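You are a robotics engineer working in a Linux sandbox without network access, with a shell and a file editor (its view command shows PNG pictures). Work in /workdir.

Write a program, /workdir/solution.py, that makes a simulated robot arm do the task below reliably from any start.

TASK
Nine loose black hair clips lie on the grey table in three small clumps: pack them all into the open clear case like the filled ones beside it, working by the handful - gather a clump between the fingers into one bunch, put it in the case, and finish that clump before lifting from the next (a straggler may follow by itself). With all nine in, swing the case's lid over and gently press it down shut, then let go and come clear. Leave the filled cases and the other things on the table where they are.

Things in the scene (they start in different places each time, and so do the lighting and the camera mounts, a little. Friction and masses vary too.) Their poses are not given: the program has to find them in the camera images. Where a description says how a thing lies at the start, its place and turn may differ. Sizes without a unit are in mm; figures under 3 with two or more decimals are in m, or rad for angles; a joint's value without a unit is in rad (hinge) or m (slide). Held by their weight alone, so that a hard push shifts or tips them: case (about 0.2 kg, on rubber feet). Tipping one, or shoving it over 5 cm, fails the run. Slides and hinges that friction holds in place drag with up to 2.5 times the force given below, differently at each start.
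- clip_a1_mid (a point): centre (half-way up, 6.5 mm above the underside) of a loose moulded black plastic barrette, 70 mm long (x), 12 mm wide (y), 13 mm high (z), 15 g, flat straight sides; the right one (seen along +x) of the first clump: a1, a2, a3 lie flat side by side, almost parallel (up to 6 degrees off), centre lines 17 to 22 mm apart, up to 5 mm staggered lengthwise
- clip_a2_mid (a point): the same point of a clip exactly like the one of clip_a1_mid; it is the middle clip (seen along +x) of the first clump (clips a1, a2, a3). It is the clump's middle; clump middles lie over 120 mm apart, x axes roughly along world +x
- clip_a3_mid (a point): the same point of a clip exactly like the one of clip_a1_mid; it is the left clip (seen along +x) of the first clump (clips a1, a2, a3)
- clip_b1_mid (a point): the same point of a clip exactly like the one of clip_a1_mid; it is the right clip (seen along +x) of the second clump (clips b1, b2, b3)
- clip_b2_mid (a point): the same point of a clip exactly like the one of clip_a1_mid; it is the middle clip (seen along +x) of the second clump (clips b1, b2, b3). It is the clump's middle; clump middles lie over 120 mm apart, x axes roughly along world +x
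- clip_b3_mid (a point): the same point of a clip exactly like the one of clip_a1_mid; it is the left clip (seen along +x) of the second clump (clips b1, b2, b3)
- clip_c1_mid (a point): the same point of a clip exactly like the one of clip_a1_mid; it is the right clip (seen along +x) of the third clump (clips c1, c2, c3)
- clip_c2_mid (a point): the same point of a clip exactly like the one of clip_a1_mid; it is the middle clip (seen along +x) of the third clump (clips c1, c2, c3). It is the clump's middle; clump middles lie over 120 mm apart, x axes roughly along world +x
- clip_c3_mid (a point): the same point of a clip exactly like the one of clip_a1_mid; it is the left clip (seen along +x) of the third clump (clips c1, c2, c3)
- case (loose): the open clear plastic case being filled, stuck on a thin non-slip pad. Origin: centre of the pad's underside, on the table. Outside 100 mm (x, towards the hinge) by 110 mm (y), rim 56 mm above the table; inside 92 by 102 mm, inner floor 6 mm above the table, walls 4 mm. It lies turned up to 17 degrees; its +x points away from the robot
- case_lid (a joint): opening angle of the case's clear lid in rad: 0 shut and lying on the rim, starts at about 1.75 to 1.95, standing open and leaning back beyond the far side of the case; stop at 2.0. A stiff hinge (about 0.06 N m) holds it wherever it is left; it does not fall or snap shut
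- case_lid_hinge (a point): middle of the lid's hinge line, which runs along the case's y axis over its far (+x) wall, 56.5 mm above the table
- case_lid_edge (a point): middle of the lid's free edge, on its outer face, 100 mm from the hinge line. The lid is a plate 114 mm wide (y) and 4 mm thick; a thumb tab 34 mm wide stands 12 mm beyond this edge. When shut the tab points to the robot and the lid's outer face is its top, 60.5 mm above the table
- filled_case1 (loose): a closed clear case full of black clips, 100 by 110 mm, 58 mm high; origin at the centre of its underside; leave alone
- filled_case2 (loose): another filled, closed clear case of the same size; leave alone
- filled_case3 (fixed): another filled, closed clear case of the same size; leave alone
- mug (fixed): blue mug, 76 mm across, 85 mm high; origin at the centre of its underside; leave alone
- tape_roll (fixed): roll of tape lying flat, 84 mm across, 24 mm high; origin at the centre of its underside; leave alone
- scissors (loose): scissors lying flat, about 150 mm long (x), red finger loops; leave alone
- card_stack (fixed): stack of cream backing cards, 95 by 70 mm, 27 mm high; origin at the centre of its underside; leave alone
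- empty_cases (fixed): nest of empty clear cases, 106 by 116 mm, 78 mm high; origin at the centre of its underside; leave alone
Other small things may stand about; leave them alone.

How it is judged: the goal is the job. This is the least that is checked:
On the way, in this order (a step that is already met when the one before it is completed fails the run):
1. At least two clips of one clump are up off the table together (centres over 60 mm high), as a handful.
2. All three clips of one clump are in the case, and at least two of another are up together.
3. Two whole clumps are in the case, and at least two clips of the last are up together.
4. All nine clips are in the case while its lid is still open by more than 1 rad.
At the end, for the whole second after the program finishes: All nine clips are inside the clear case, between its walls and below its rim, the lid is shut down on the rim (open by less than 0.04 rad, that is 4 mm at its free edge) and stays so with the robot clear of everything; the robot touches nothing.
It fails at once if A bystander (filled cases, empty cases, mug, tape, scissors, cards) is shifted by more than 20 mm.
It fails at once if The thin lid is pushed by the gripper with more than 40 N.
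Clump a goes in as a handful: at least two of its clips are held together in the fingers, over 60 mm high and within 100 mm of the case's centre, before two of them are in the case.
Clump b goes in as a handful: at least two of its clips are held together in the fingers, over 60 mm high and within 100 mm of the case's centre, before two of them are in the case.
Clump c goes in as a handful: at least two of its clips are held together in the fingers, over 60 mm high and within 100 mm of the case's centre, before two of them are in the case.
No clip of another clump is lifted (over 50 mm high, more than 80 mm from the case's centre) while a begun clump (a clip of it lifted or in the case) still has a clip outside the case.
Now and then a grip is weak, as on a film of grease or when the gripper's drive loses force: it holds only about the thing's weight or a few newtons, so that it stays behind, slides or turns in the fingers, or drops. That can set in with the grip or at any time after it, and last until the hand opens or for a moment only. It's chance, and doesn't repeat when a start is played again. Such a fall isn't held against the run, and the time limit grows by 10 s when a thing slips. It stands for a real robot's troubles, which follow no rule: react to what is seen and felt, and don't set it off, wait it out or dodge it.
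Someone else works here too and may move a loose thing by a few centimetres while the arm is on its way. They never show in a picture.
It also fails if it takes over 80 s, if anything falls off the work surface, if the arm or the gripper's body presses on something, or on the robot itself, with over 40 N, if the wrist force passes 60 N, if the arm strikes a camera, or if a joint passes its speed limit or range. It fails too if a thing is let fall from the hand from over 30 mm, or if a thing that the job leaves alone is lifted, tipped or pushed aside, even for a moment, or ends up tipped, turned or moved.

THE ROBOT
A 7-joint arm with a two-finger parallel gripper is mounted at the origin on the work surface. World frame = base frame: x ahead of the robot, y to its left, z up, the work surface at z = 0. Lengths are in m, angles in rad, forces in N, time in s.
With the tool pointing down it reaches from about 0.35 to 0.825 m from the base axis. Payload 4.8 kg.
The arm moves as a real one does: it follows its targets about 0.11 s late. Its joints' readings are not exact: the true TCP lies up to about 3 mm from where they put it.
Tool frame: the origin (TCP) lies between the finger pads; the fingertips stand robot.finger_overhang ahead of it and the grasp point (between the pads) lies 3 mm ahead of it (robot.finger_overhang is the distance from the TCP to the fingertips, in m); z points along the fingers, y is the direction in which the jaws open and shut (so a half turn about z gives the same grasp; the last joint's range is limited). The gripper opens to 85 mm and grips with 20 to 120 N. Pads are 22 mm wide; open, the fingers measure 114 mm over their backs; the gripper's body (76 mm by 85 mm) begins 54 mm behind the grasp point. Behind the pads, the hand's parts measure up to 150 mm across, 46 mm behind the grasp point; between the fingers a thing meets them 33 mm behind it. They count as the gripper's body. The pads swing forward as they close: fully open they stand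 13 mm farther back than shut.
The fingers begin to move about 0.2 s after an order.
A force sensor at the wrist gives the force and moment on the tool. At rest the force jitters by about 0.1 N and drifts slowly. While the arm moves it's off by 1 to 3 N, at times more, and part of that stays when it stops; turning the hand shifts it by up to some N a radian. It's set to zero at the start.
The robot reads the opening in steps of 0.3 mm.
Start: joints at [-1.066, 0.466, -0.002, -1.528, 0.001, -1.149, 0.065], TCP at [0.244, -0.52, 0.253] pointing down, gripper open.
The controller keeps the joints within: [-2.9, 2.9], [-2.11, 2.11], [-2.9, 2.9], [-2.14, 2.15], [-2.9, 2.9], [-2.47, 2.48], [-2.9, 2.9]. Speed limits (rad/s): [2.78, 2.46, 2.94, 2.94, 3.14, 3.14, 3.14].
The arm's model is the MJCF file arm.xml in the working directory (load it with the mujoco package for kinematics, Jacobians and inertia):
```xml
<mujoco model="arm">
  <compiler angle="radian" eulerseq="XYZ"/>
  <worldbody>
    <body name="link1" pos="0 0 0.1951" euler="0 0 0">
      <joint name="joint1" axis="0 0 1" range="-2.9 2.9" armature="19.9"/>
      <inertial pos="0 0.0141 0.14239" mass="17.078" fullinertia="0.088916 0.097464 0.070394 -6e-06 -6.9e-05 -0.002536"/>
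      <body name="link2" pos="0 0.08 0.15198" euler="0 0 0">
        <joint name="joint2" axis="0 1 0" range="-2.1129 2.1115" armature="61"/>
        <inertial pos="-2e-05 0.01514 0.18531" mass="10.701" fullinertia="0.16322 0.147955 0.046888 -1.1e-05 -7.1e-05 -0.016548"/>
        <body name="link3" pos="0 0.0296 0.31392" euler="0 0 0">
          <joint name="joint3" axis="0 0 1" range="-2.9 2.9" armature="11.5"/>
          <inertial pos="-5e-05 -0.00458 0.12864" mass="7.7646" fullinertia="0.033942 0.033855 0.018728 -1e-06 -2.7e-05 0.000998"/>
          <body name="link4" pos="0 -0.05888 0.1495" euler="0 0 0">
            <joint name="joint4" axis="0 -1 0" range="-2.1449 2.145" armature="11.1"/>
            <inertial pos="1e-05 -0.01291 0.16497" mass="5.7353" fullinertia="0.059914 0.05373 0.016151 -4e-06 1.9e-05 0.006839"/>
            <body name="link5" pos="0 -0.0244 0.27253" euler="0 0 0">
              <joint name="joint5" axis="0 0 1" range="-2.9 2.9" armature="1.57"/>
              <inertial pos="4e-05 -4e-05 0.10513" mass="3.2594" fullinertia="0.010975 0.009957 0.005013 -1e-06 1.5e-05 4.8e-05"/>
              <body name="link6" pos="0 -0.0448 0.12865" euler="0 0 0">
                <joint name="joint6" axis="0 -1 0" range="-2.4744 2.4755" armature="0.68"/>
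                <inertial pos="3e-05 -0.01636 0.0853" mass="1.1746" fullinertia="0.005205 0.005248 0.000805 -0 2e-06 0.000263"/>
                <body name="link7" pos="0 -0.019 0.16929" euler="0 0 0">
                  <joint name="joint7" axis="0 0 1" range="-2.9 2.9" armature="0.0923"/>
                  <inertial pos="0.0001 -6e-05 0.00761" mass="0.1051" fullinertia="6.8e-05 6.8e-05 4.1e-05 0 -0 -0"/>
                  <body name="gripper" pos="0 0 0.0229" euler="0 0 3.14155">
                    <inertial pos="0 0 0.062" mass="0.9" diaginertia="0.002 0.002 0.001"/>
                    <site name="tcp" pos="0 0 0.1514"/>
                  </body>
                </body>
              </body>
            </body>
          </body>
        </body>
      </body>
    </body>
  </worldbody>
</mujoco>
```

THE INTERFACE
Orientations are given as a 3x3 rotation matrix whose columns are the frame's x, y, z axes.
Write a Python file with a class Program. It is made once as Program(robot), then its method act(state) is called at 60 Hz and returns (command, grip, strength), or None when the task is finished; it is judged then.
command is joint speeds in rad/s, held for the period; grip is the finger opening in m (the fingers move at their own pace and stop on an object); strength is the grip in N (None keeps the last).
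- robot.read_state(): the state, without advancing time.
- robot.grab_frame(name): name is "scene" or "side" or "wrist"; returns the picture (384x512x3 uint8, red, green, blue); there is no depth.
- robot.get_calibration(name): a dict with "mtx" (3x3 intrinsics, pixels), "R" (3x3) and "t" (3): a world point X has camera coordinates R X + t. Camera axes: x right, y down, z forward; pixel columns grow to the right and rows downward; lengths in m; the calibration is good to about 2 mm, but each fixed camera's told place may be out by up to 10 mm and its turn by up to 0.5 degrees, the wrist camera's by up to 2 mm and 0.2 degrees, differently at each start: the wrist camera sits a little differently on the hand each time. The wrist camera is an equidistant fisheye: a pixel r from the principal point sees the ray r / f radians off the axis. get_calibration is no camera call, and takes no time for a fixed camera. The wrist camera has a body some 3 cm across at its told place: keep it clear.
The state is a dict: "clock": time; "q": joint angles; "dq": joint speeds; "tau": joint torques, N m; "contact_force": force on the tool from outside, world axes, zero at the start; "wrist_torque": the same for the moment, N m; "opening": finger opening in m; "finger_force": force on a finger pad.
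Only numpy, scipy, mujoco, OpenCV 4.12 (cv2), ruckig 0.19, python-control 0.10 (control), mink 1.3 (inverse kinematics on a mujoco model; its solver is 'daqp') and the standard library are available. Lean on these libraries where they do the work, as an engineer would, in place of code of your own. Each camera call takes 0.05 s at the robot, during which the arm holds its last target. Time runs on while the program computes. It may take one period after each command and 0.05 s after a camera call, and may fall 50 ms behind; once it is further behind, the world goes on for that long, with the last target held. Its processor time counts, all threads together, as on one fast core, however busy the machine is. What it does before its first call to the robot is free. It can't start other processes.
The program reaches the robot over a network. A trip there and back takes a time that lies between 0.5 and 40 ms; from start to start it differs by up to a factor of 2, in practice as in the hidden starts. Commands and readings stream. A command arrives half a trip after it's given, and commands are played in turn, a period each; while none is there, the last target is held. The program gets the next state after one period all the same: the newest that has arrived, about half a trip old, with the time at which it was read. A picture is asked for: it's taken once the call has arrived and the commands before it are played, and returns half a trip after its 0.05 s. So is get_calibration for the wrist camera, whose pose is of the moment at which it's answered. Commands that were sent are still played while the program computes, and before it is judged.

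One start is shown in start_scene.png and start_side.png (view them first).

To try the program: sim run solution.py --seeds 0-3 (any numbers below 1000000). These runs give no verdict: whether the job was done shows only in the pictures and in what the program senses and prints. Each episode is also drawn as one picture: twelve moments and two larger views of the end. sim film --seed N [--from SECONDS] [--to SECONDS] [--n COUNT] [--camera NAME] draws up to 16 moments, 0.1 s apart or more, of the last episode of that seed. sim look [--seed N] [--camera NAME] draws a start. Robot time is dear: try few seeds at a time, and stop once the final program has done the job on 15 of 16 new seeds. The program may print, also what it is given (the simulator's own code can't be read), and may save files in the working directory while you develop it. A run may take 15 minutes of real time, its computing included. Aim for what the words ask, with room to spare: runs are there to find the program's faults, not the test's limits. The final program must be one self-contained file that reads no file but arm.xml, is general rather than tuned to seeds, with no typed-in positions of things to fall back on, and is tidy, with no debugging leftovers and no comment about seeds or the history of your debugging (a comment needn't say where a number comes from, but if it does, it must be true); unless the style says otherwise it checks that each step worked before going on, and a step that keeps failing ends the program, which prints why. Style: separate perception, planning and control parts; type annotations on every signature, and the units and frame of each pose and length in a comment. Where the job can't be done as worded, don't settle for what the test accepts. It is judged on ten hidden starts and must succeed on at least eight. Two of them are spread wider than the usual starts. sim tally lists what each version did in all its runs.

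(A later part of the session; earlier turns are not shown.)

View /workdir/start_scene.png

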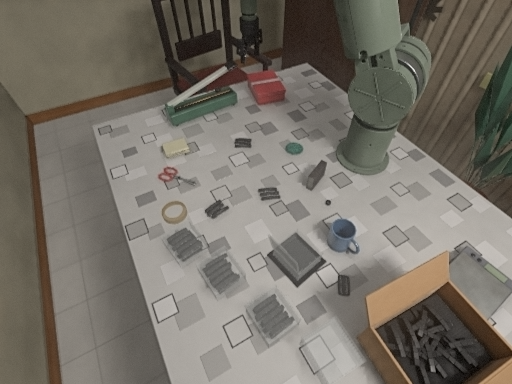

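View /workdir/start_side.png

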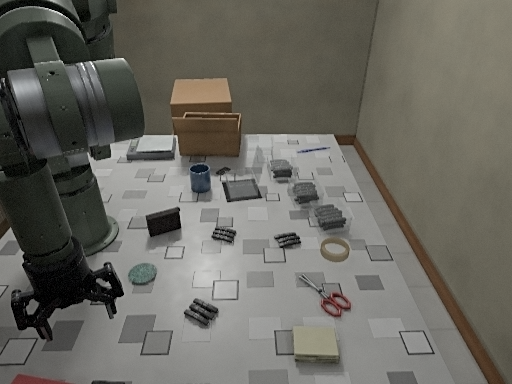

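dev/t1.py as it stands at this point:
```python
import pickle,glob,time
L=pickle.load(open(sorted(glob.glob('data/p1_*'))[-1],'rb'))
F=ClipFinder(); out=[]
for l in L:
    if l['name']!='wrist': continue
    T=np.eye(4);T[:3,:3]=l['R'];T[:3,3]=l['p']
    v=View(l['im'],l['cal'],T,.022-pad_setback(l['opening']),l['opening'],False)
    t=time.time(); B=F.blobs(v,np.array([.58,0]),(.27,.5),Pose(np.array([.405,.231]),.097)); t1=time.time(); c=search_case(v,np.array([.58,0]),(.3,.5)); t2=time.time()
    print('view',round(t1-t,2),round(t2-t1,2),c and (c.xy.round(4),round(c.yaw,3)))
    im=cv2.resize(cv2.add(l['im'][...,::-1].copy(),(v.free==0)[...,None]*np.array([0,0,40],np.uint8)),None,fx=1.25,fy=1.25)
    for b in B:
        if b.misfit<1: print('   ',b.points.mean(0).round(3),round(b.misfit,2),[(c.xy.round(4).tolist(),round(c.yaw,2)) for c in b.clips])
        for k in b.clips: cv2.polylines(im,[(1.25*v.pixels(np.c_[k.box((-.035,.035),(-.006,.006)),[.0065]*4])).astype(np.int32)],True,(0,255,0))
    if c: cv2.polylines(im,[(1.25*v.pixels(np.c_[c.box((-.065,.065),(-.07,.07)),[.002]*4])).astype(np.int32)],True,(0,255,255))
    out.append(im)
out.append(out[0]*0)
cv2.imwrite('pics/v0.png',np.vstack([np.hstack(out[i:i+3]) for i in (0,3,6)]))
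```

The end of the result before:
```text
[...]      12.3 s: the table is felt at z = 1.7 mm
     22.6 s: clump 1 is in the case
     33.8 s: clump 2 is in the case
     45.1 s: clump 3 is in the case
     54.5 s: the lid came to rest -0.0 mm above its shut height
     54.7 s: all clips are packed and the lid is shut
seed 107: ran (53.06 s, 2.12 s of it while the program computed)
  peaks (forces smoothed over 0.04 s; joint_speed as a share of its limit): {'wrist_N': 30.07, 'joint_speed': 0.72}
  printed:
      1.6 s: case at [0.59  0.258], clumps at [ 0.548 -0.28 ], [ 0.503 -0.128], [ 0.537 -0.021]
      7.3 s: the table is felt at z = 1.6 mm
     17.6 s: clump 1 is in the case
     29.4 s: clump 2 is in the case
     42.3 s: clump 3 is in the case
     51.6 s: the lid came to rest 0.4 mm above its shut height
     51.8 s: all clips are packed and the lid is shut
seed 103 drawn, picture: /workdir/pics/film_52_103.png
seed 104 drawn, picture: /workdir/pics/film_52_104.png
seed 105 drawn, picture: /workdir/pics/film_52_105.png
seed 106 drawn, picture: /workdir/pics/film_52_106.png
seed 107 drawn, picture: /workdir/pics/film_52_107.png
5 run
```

```bash
cd /workdir && cat > dev/ends.py <<'E'
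import sys,glob,cv2,numpy as np,os
ims=[]
for s in sys.argv[1:]:
    f=max(glob.glob(f'pics/film_*_{s}.png'),key=os.path.getmtime); im=cv2.imread(f)[675:].copy()
    cv2.putText(im,s,(250,25),0,.8,(0,255,255),2); ims.append(im)
cv2.imwrite('pics/v0.png',np.vstack(ims))
E
python dev/ends.py 104 105 106 107; sim run solution.py --seeds 108-111
```

View /workdir/pics/v0.png

```text
seed 108: ran (56.28 s, 1.91 s of it while the program computed)
  peaks (forces smoothed over 0.04 s; joint_speed as a share of its limit): {'wrist_N': 32.85, 'joint_speed': 0.76}; upsets: ['case was moved 27 mm at 3.7 s']
  printed:
      1.6 s: case at [0.511 0.223], clumps at [0.495 0.064], [ 0.494 -0.211], [ 0.499 -0.093]
      9.4 s: the table is felt at z = 1.5 mm
     19.6 s: clump 1 is in the case
     32.5 s: clump 2 is in the case
     45.5 s: clump 3 is in the case
     54.8 s: the lid came to rest 0.4 mm above its shut height
     55.0 s: all clips are packed and the lid is shut
seed 109: ran (52.83 s, 1.85 s of it while the program computed)
  peaks (forces smoothed over 0.04 s; joint_speed as a share of its limit): {'wrist_N': 31.66, 'joint_speed': 0.81}
  printed:
      1.6 s: case at [0.401 0.237], clumps at [ 0.517 -0.153], [ 0.674 -0.092], [0.582 0.058]
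      7.1 s: the table is felt at z = 1.7 mm
     17.2 s: clump 1 is in the case
     29.5 s: clump 2 is in the case
     42.1 s: clump 3 is in the case
     51.4 s: the lid came to rest 0.1 mm above its shut height
     51.5 s: all clips are packed and the lid is shut
seed 110: ran (56.29 s, 2.54 s of it while the program computed)
  peaks (forces smoothed over 0.04 s; joint_speed as a share of its limit): {'wrist_N': 32.4, 'joint_speed': 0.59}
  printed:
      1.6 s: case at [0.45  0.166], clumps at [0.544 0.05 ], [ 0.542 -0.2  ], [ 0.414 -0.136]
     12.3 s: the table is felt at z = 1.6 mm
     22.6 s: clump 1 is in the case
     34.1 s: clump 2 is in the case
     45.6 s: clump 3 is in the case
     54.8 s: the lid came to rest 0.2 mm above its shut height
     55.0 s: all clips are packed and the lid is shut
seed 111: ran (55.88 s, 2.35 s of it while the program computed)
  peaks (forces smoothed over 0.04 s; joint_speed as a share of its limit): {'wrist_N': 34.35, 'joint_speed': 0.62}
  printed:
      3.6 s: case at [0.399 0.192], clumps at [0.482 0.026], [ 0.455 -0.24 ], [ 0.51  -0.164]
      9.3 s: the table is felt at z = 1.5 mm
     19.7 s: clump 1 is in the case
     32.3 s: clump 2 is in the case
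     44.8 s: clump 3 is in the case
     54.4 s: the lid came to rest 0.3 mm above its shut height
     54.6 s: all clips are packed and the lid is shut
seed 108 drawn, picture: /workdir/pics/film_56_108.png
seed 109 drawn, picture: /workdir/pics/film_56_109.png
seed 110 drawn, picture: /workdir/pics/film_56_110.png
seed 111 drawn, picture: /workdir/pics/film_56_111.png
4 run
```

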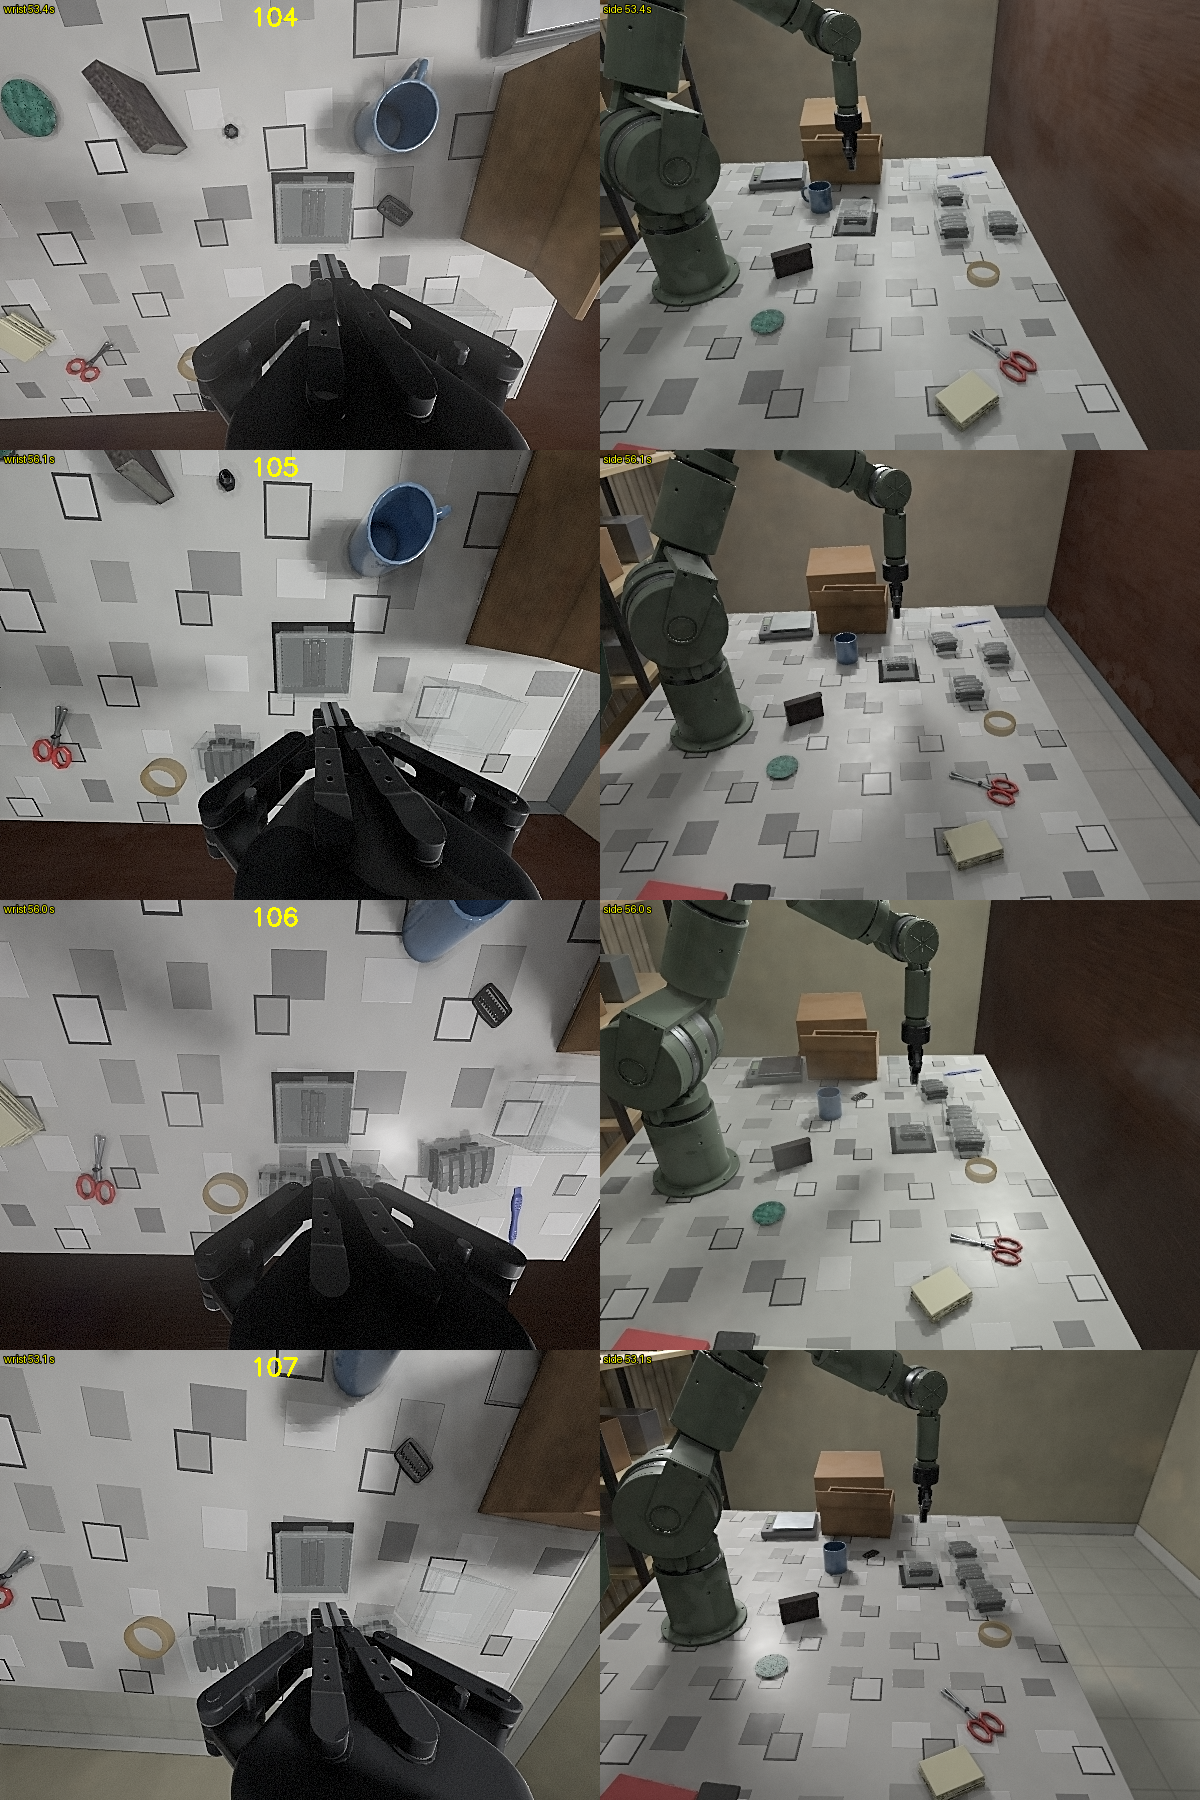

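```bash
cd /workdir && python dev/ends.py 108 109 110 111; sim run solution.py --seeds 112-115
```

View /workdir/pics/v0.png

```text
seed 112: ran (53.53 s, 1.72 s of it while the program computed)
  peaks (forces smoothed over 0.04 s; joint_speed as a share of its limit): {'wrist_N': 30.2, 'joint_speed': 0.72}
  printed:
      1.6 s: case at [0.391 0.322], clumps at [ 0.536 -0.28 ], [ 0.576 -0.035], [0.507 0.073]
      7.1 s: the table is felt at z = 1.5 mm
     17.7 s: clump 1 is in the case
     30.5 s: clump 2 is in the case
     42.8 s: clump 3 is in the case
     52.0 s: the lid came to rest 0.2 mm above its shut height
     52.2 s: all clips are packed and the lid is shut
seed 113: ran (53.46 s, 1.82 s of it while the program computed)
  peaks (forces smoothed over 0.04 s; joint_speed as a share of its limit): {'wrist_N': 31.97, 'joint_speed': 0.78}
  printed:
      1.6 s: case at [0.463 0.175], clumps at [ 0.574 -0.234], [0.538 0.01 ], [ 0.615 -0.069]
      7.1 s: the table is felt at z = 1.6 mm
     17.2 s: clump 1 is in the case
     30.0 s: clump 2 is in the case
     42.8 s: clump 3 is in the case
     52.0 s: the lid came to rest 0.3 mm above its shut height
     52.2 s: all clips are packed and the lid is shut
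seed 114: ran (56.58 s, 2.37 s of it while the program computed)
  peaks (forces smoothed over 0.04 s; joint_speed as a share of its limit): {'wrist_N': 36.89, 'joint_speed': 0.74}
  printed:
      3.8 s: case at [0.441 0.243], clumps at [ 0.401 -0.354], [0.505 0.066], [ 0.606 -0.098]
      9.4 s: the table is felt at z = 1.6 mm
     19.4 s: clump 1 is in the case
     32.5 s: clump 2 is in the case
     45.8 s: clump 3 is in the case
     55.1 s: the lid came to rest 0.1 mm above its shut height
     55.3 s: all clips are packed and the lid is shut
seed 115: ran (53.88 s, 1.93 s of it while the program computed)
  peaks (forces smoothed over 0.04 s; joint_speed as a share of its limit): {'wrist_N': 33.75, 'joint_speed': 0.73}
  printed:
      1.6 s: case at [0.547 0.176], clumps at [ 0.591 -0.066], [ 0.594 -0.181], [ 0.455 -0.117]
      7.3 s: the table is felt at z = 1.7 mm
     17.6 s: clump 1 is in the case
     30.8 s: clump 2 is in the case
     43.2 s: clump 3 is in the case
     52.4 s: the lid came to rest 0.3 mm above its shut height
     52.6 s: all clips are packed and the lid is shut
seed 112 drawn, picture: /workdir/pics/film_60_112.png
seed 113 drawn, picture: /workdir/pics/film_60_113.png
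seed 114 drawn, picture: /workdir/pics/film_60_114.png
seed 115 drawn, picture: /workdir/pics/film_60_115.png
4 run
```

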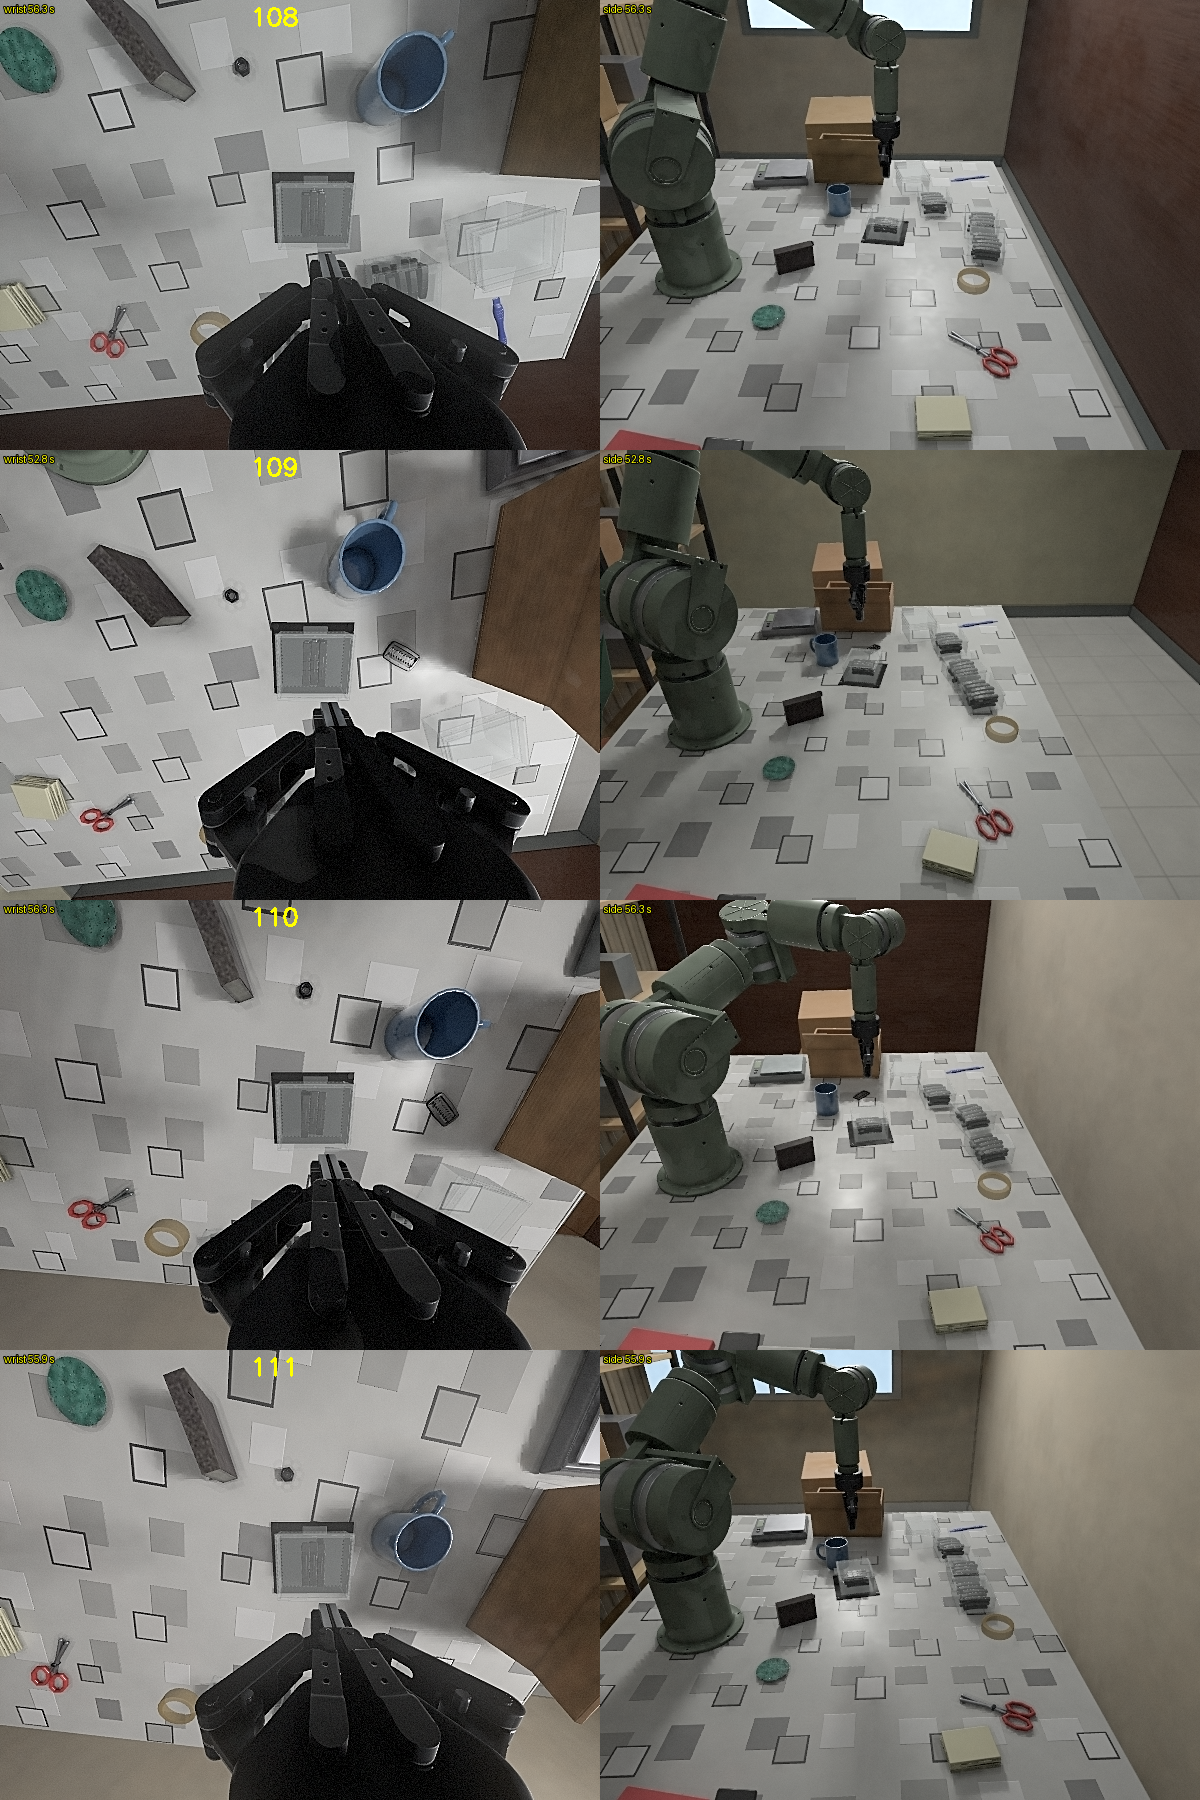

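```bash
cd /workdir && python dev/ends.py 112 113 114 115; sim run solution.py --seeds 116-119
```

View /workdir/pics/v0.png

```text
seed 116: ran (55.17 s, 2.11 s of it while the program computed)
  peaks (forces smoothed over 0.04 s; joint_speed as a share of its limit): {'wrist_N': 33.29, 'joint_speed': 0.69}
  printed:
      1.6 s: case at [0.493 0.087], clumps at [ 0.544 -0.336], [ 0.542 -0.154], [ 0.437 -0.065]
      9.3 s: the table is felt at z = 1.4 mm
     19.9 s: clump 1 is in the case
     31.1 s: clump 2 is in the case
     44.4 s: clump 3 is in the case
     53.7 s: the lid came to rest 0.6 mm above its shut height
     53.9 s: all clips are packed and the lid is shut
seed 117: ran (67.34 s, 1.93 s of it while the program computed)
  peaks (forces smoothed over 0.04 s; joint_speed as a share of its limit): {'wrist_N': 30.98, 'joint_speed': 0.8}; upsets: ['case was moved 29 mm at 5.3 s']
  printed:
      1.6 s: case at [0.412 0.254], clumps at [ 0.415 -0.332], [ 0.422 -0.081], [ 0.532 -0.004]
      7.2 s: the table is felt at z = 1.6 mm
     18.2 s: clump 1 is in the case
     31.6 s: clump 2 is in the case
     44.4 s: clump 3 is in the case
     48.8 s: the case slid 22 mm as its lid was pushed
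     65.9 s: the lid came to rest 0.2 mm above its shut height
     66.0 s: all clips are packed and the lid is shut
seed 118: ran (53.85 s, 1.68 s of it while the program computed)
  peaks (forces smoothed over 0.04 s; joint_speed as a share of its limit): {'wrist_N': 30.39, 'joint_speed': 0.71}; upsets: ['case was moved 15 mm at 10.4 s']
  printed:
      1.6 s: case at [0.548 0.211], clumps at [ 0.455 -0.261], [ 0.647 -0.2  ], [ 0.475 -0.086]
      7.1 s: the table is felt at z = 1.4 mm
     17.4 s: clump 1 is in the case
     30.4 s: clump 2 is in the case
     43.2 s: clump 3 is in the case
     52.4 s: the lid came to rest 0.5 mm above its shut height
     52.5 s: all clips are packed and the lid is shut
seed 119: ran (51.79 s, 1.88 s of it while the program computed)
  peaks (forces smoothed over 0.04 s; joint_speed as a share of its limit): {'wrist_N': 29.89, 'joint_speed': 0.59}; upsets: ['case was moved 27 mm at 4.9 s']
  printed:
      1.6 s: case at [0.393 0.167], clumps at [ 0.57  -0.258], [ 0.672 -0.091], [ 0.489 -0.028]
      7.1 s: the table is felt at z = 1.4 mm
     17.2 s: clump 1 is in the case
     29.3 s: clump 2 is in the case
     40.9 s: clump 3 is in the case
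     50.2 s: the lid came to rest 0.3 mm above its shut height
     50.5 s: all clips are packed and the lid is shut
seed 116 drawn, picture: /workdir/pics/film_64_116.png
seed 117 drawn, picture: /workdir/pics/film_64_117.png
seed 118 drawn, picture: /workdir/pics/film_64_118.png
seed 119 drawn, picture: /workdir/pics/film_64_119.png
4 run
```

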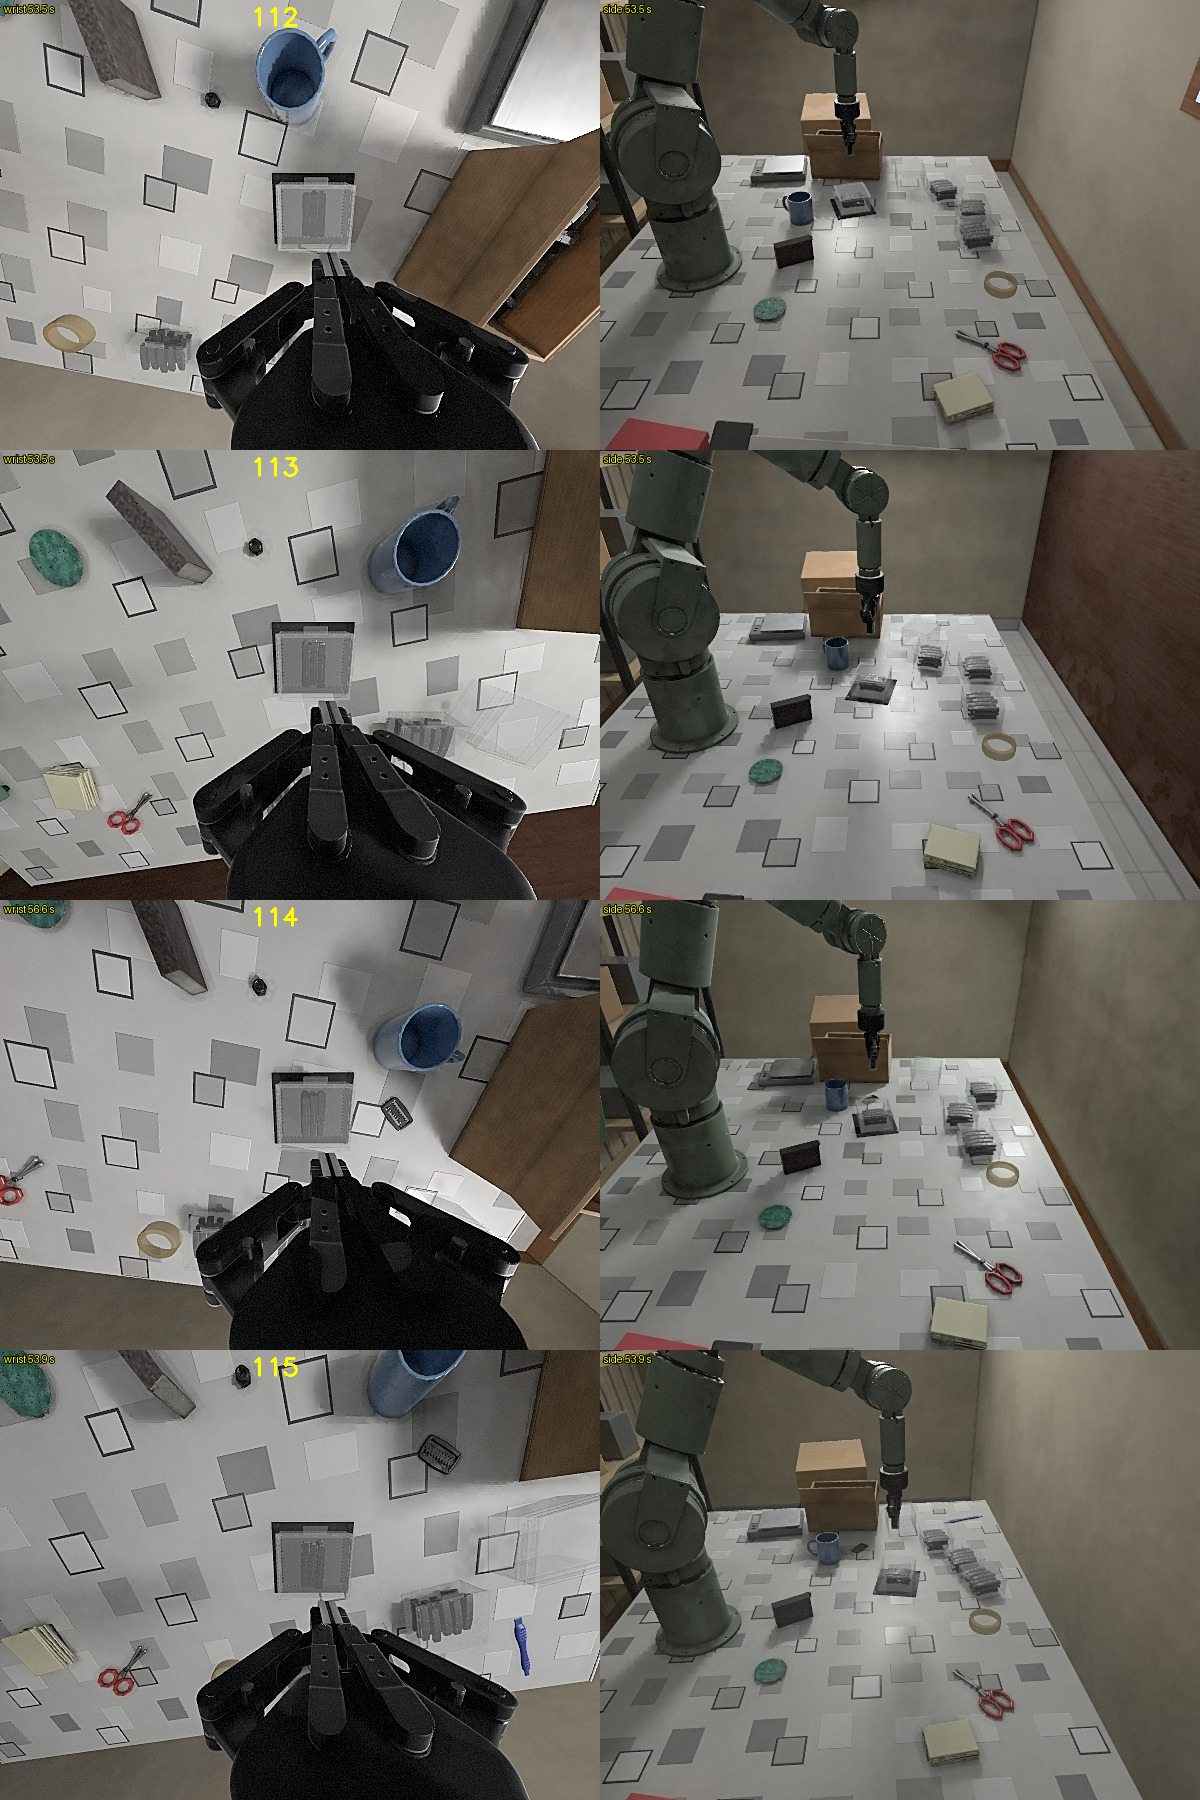

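```bash
cd /workdir && python dev/ends.py 116 117 118 119; sim film --seed 117 --from 45.5 --to 67.3 --n 12 --camera wrist; sim tally | tail -14; cmp <(cat dev/p_head.py dev/p_perc.py dev/p_plan.py dev/p_ctrl.py dev/p_task.py) solution.py; awk 'length>100' solution.py; cp $(ls -t pics/part_*_117.png | head -1) pics/v1.png
```

View /workdir/pics/v0.png

View /workdir/pics/v1.png

```text
picture: /workdir/pics/part_6_117.png
versions 1-10: 25 runs
version 11, dev/run.py: 4 runs, on seeds 17,20-22; peak wrist force 61 N, highest fall 69 mm, largest shift of a thing to be left alone 0 mm
version 12, dev/run.py: 5 runs, on seeds 20,23-26; peak wrist force 37 N, highest fall 69 mm, largest shift of a thing to be left alone 0 mm
version 13, dev/run.py: 2 runs, on seeds 27-28; peak wrist force 50 N, highest fall 1 mm, largest shift of a thing to be left alone 0 mm
version 14, dev/run.py: 1 runs, on seeds 28; peak wrist force 7 N, highest fall 0 mm, largest shift of a thing to be left alone 0 mm
version 15, dev/run.py: 1 runs, on seeds 28; peak wrist force 31 N, highest fall 1 mm, largest shift of a thing to be left alone 0 mm
version 16, dev/run.py: 1 runs, on seeds 28; peak wrist force 32 N, highest fall 3 mm, largest shift of a thing to be left alone 0 mm
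version 17, dev/run.py: 1 runs, on seeds 28; peak wrist force 47 N, highest fall 1 mm, largest shift of a thing to be left alone 0 mm
version 18, dev/run.py: 1 runs, on seeds 28; peak wrist force 31 N, highest fall 1 mm, largest shift of a thing to be left alone 0 mm
version 19, solution.py: 4 runs, on seeds 100-103; peak wrist force 33 N, highest fall 1 mm, largest shift of a thing to be left alone 0 mm
version 20, dev/run.py: 1 runs, on seeds 103; peak wrist force 2 N, highest fall 0 mm, largest shift of a thing to be left alone 0 mm
version 21, dev/run.py: 1 runs, on seeds 103; peak wrist force 16 N, highest fall 1 mm, largest shift of a thing to be left alone 0 mm
version 22, solution.py as it stands: 17 runs, on seeds 103-119; peak wrist force 37 N, highest fall 1 mm, largest shift of a thing to be left alone 0 mm
```

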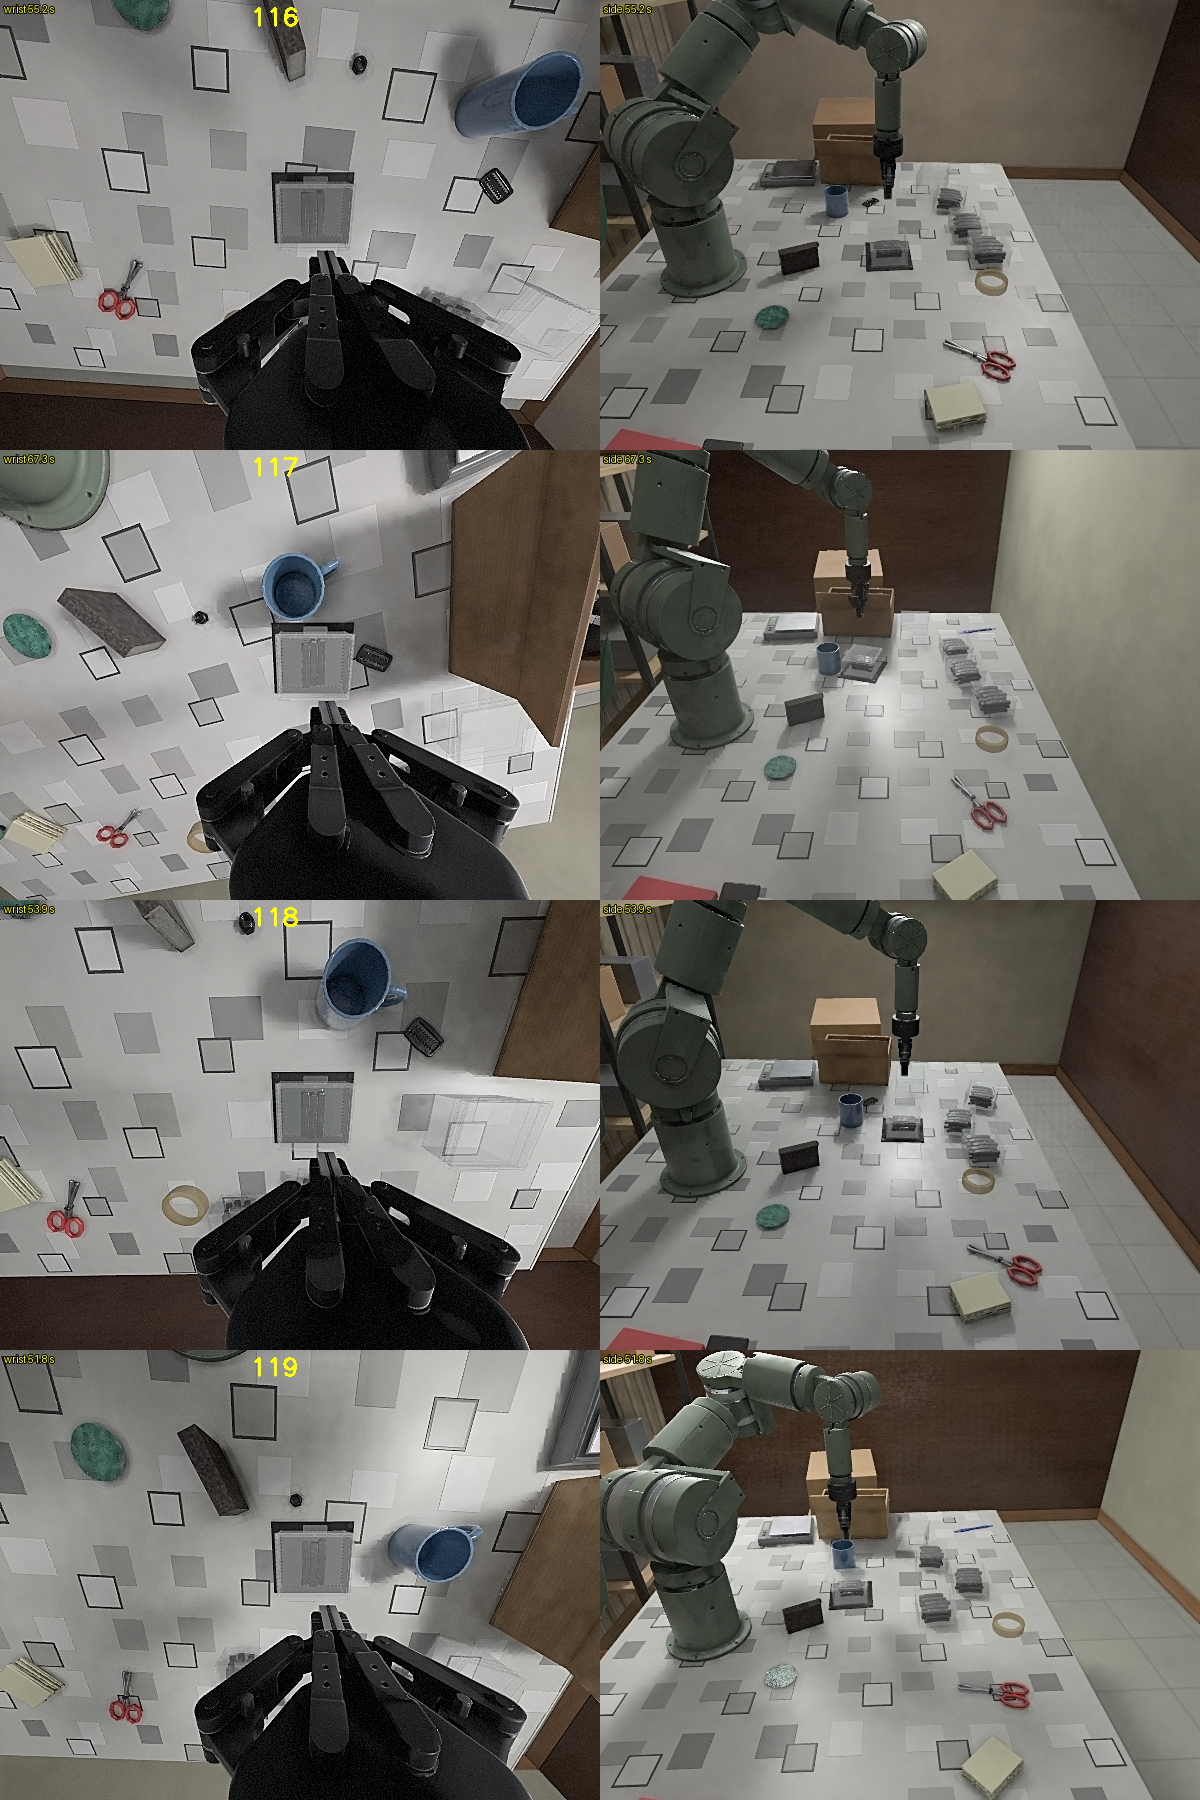

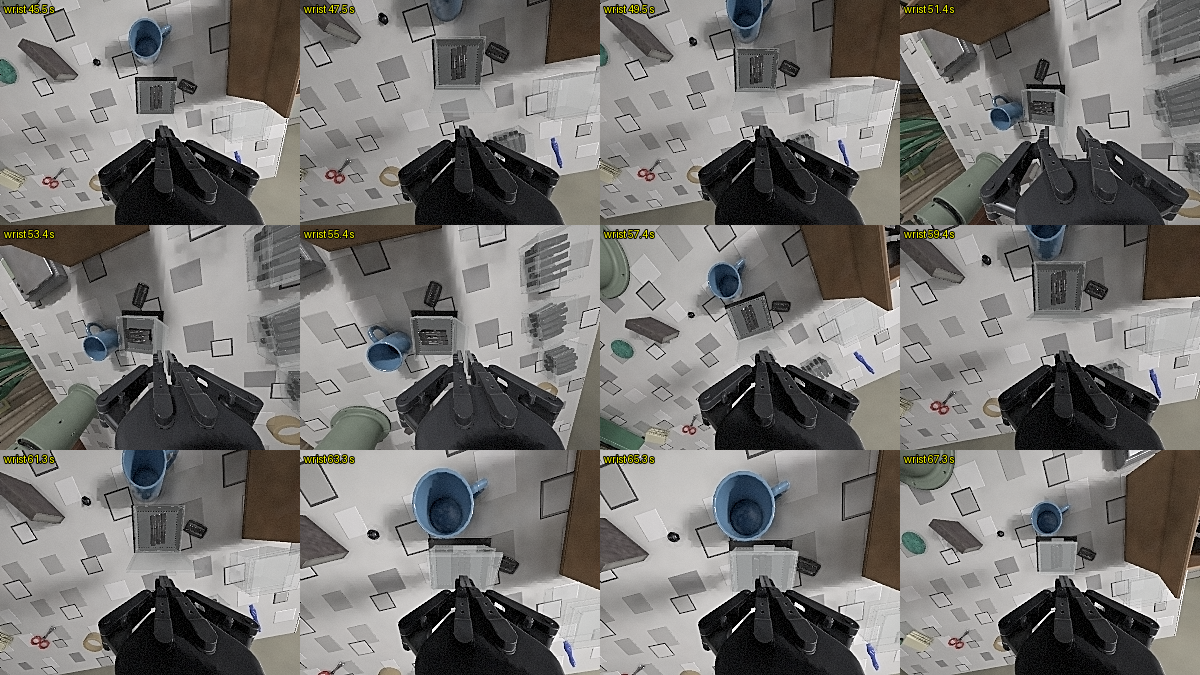

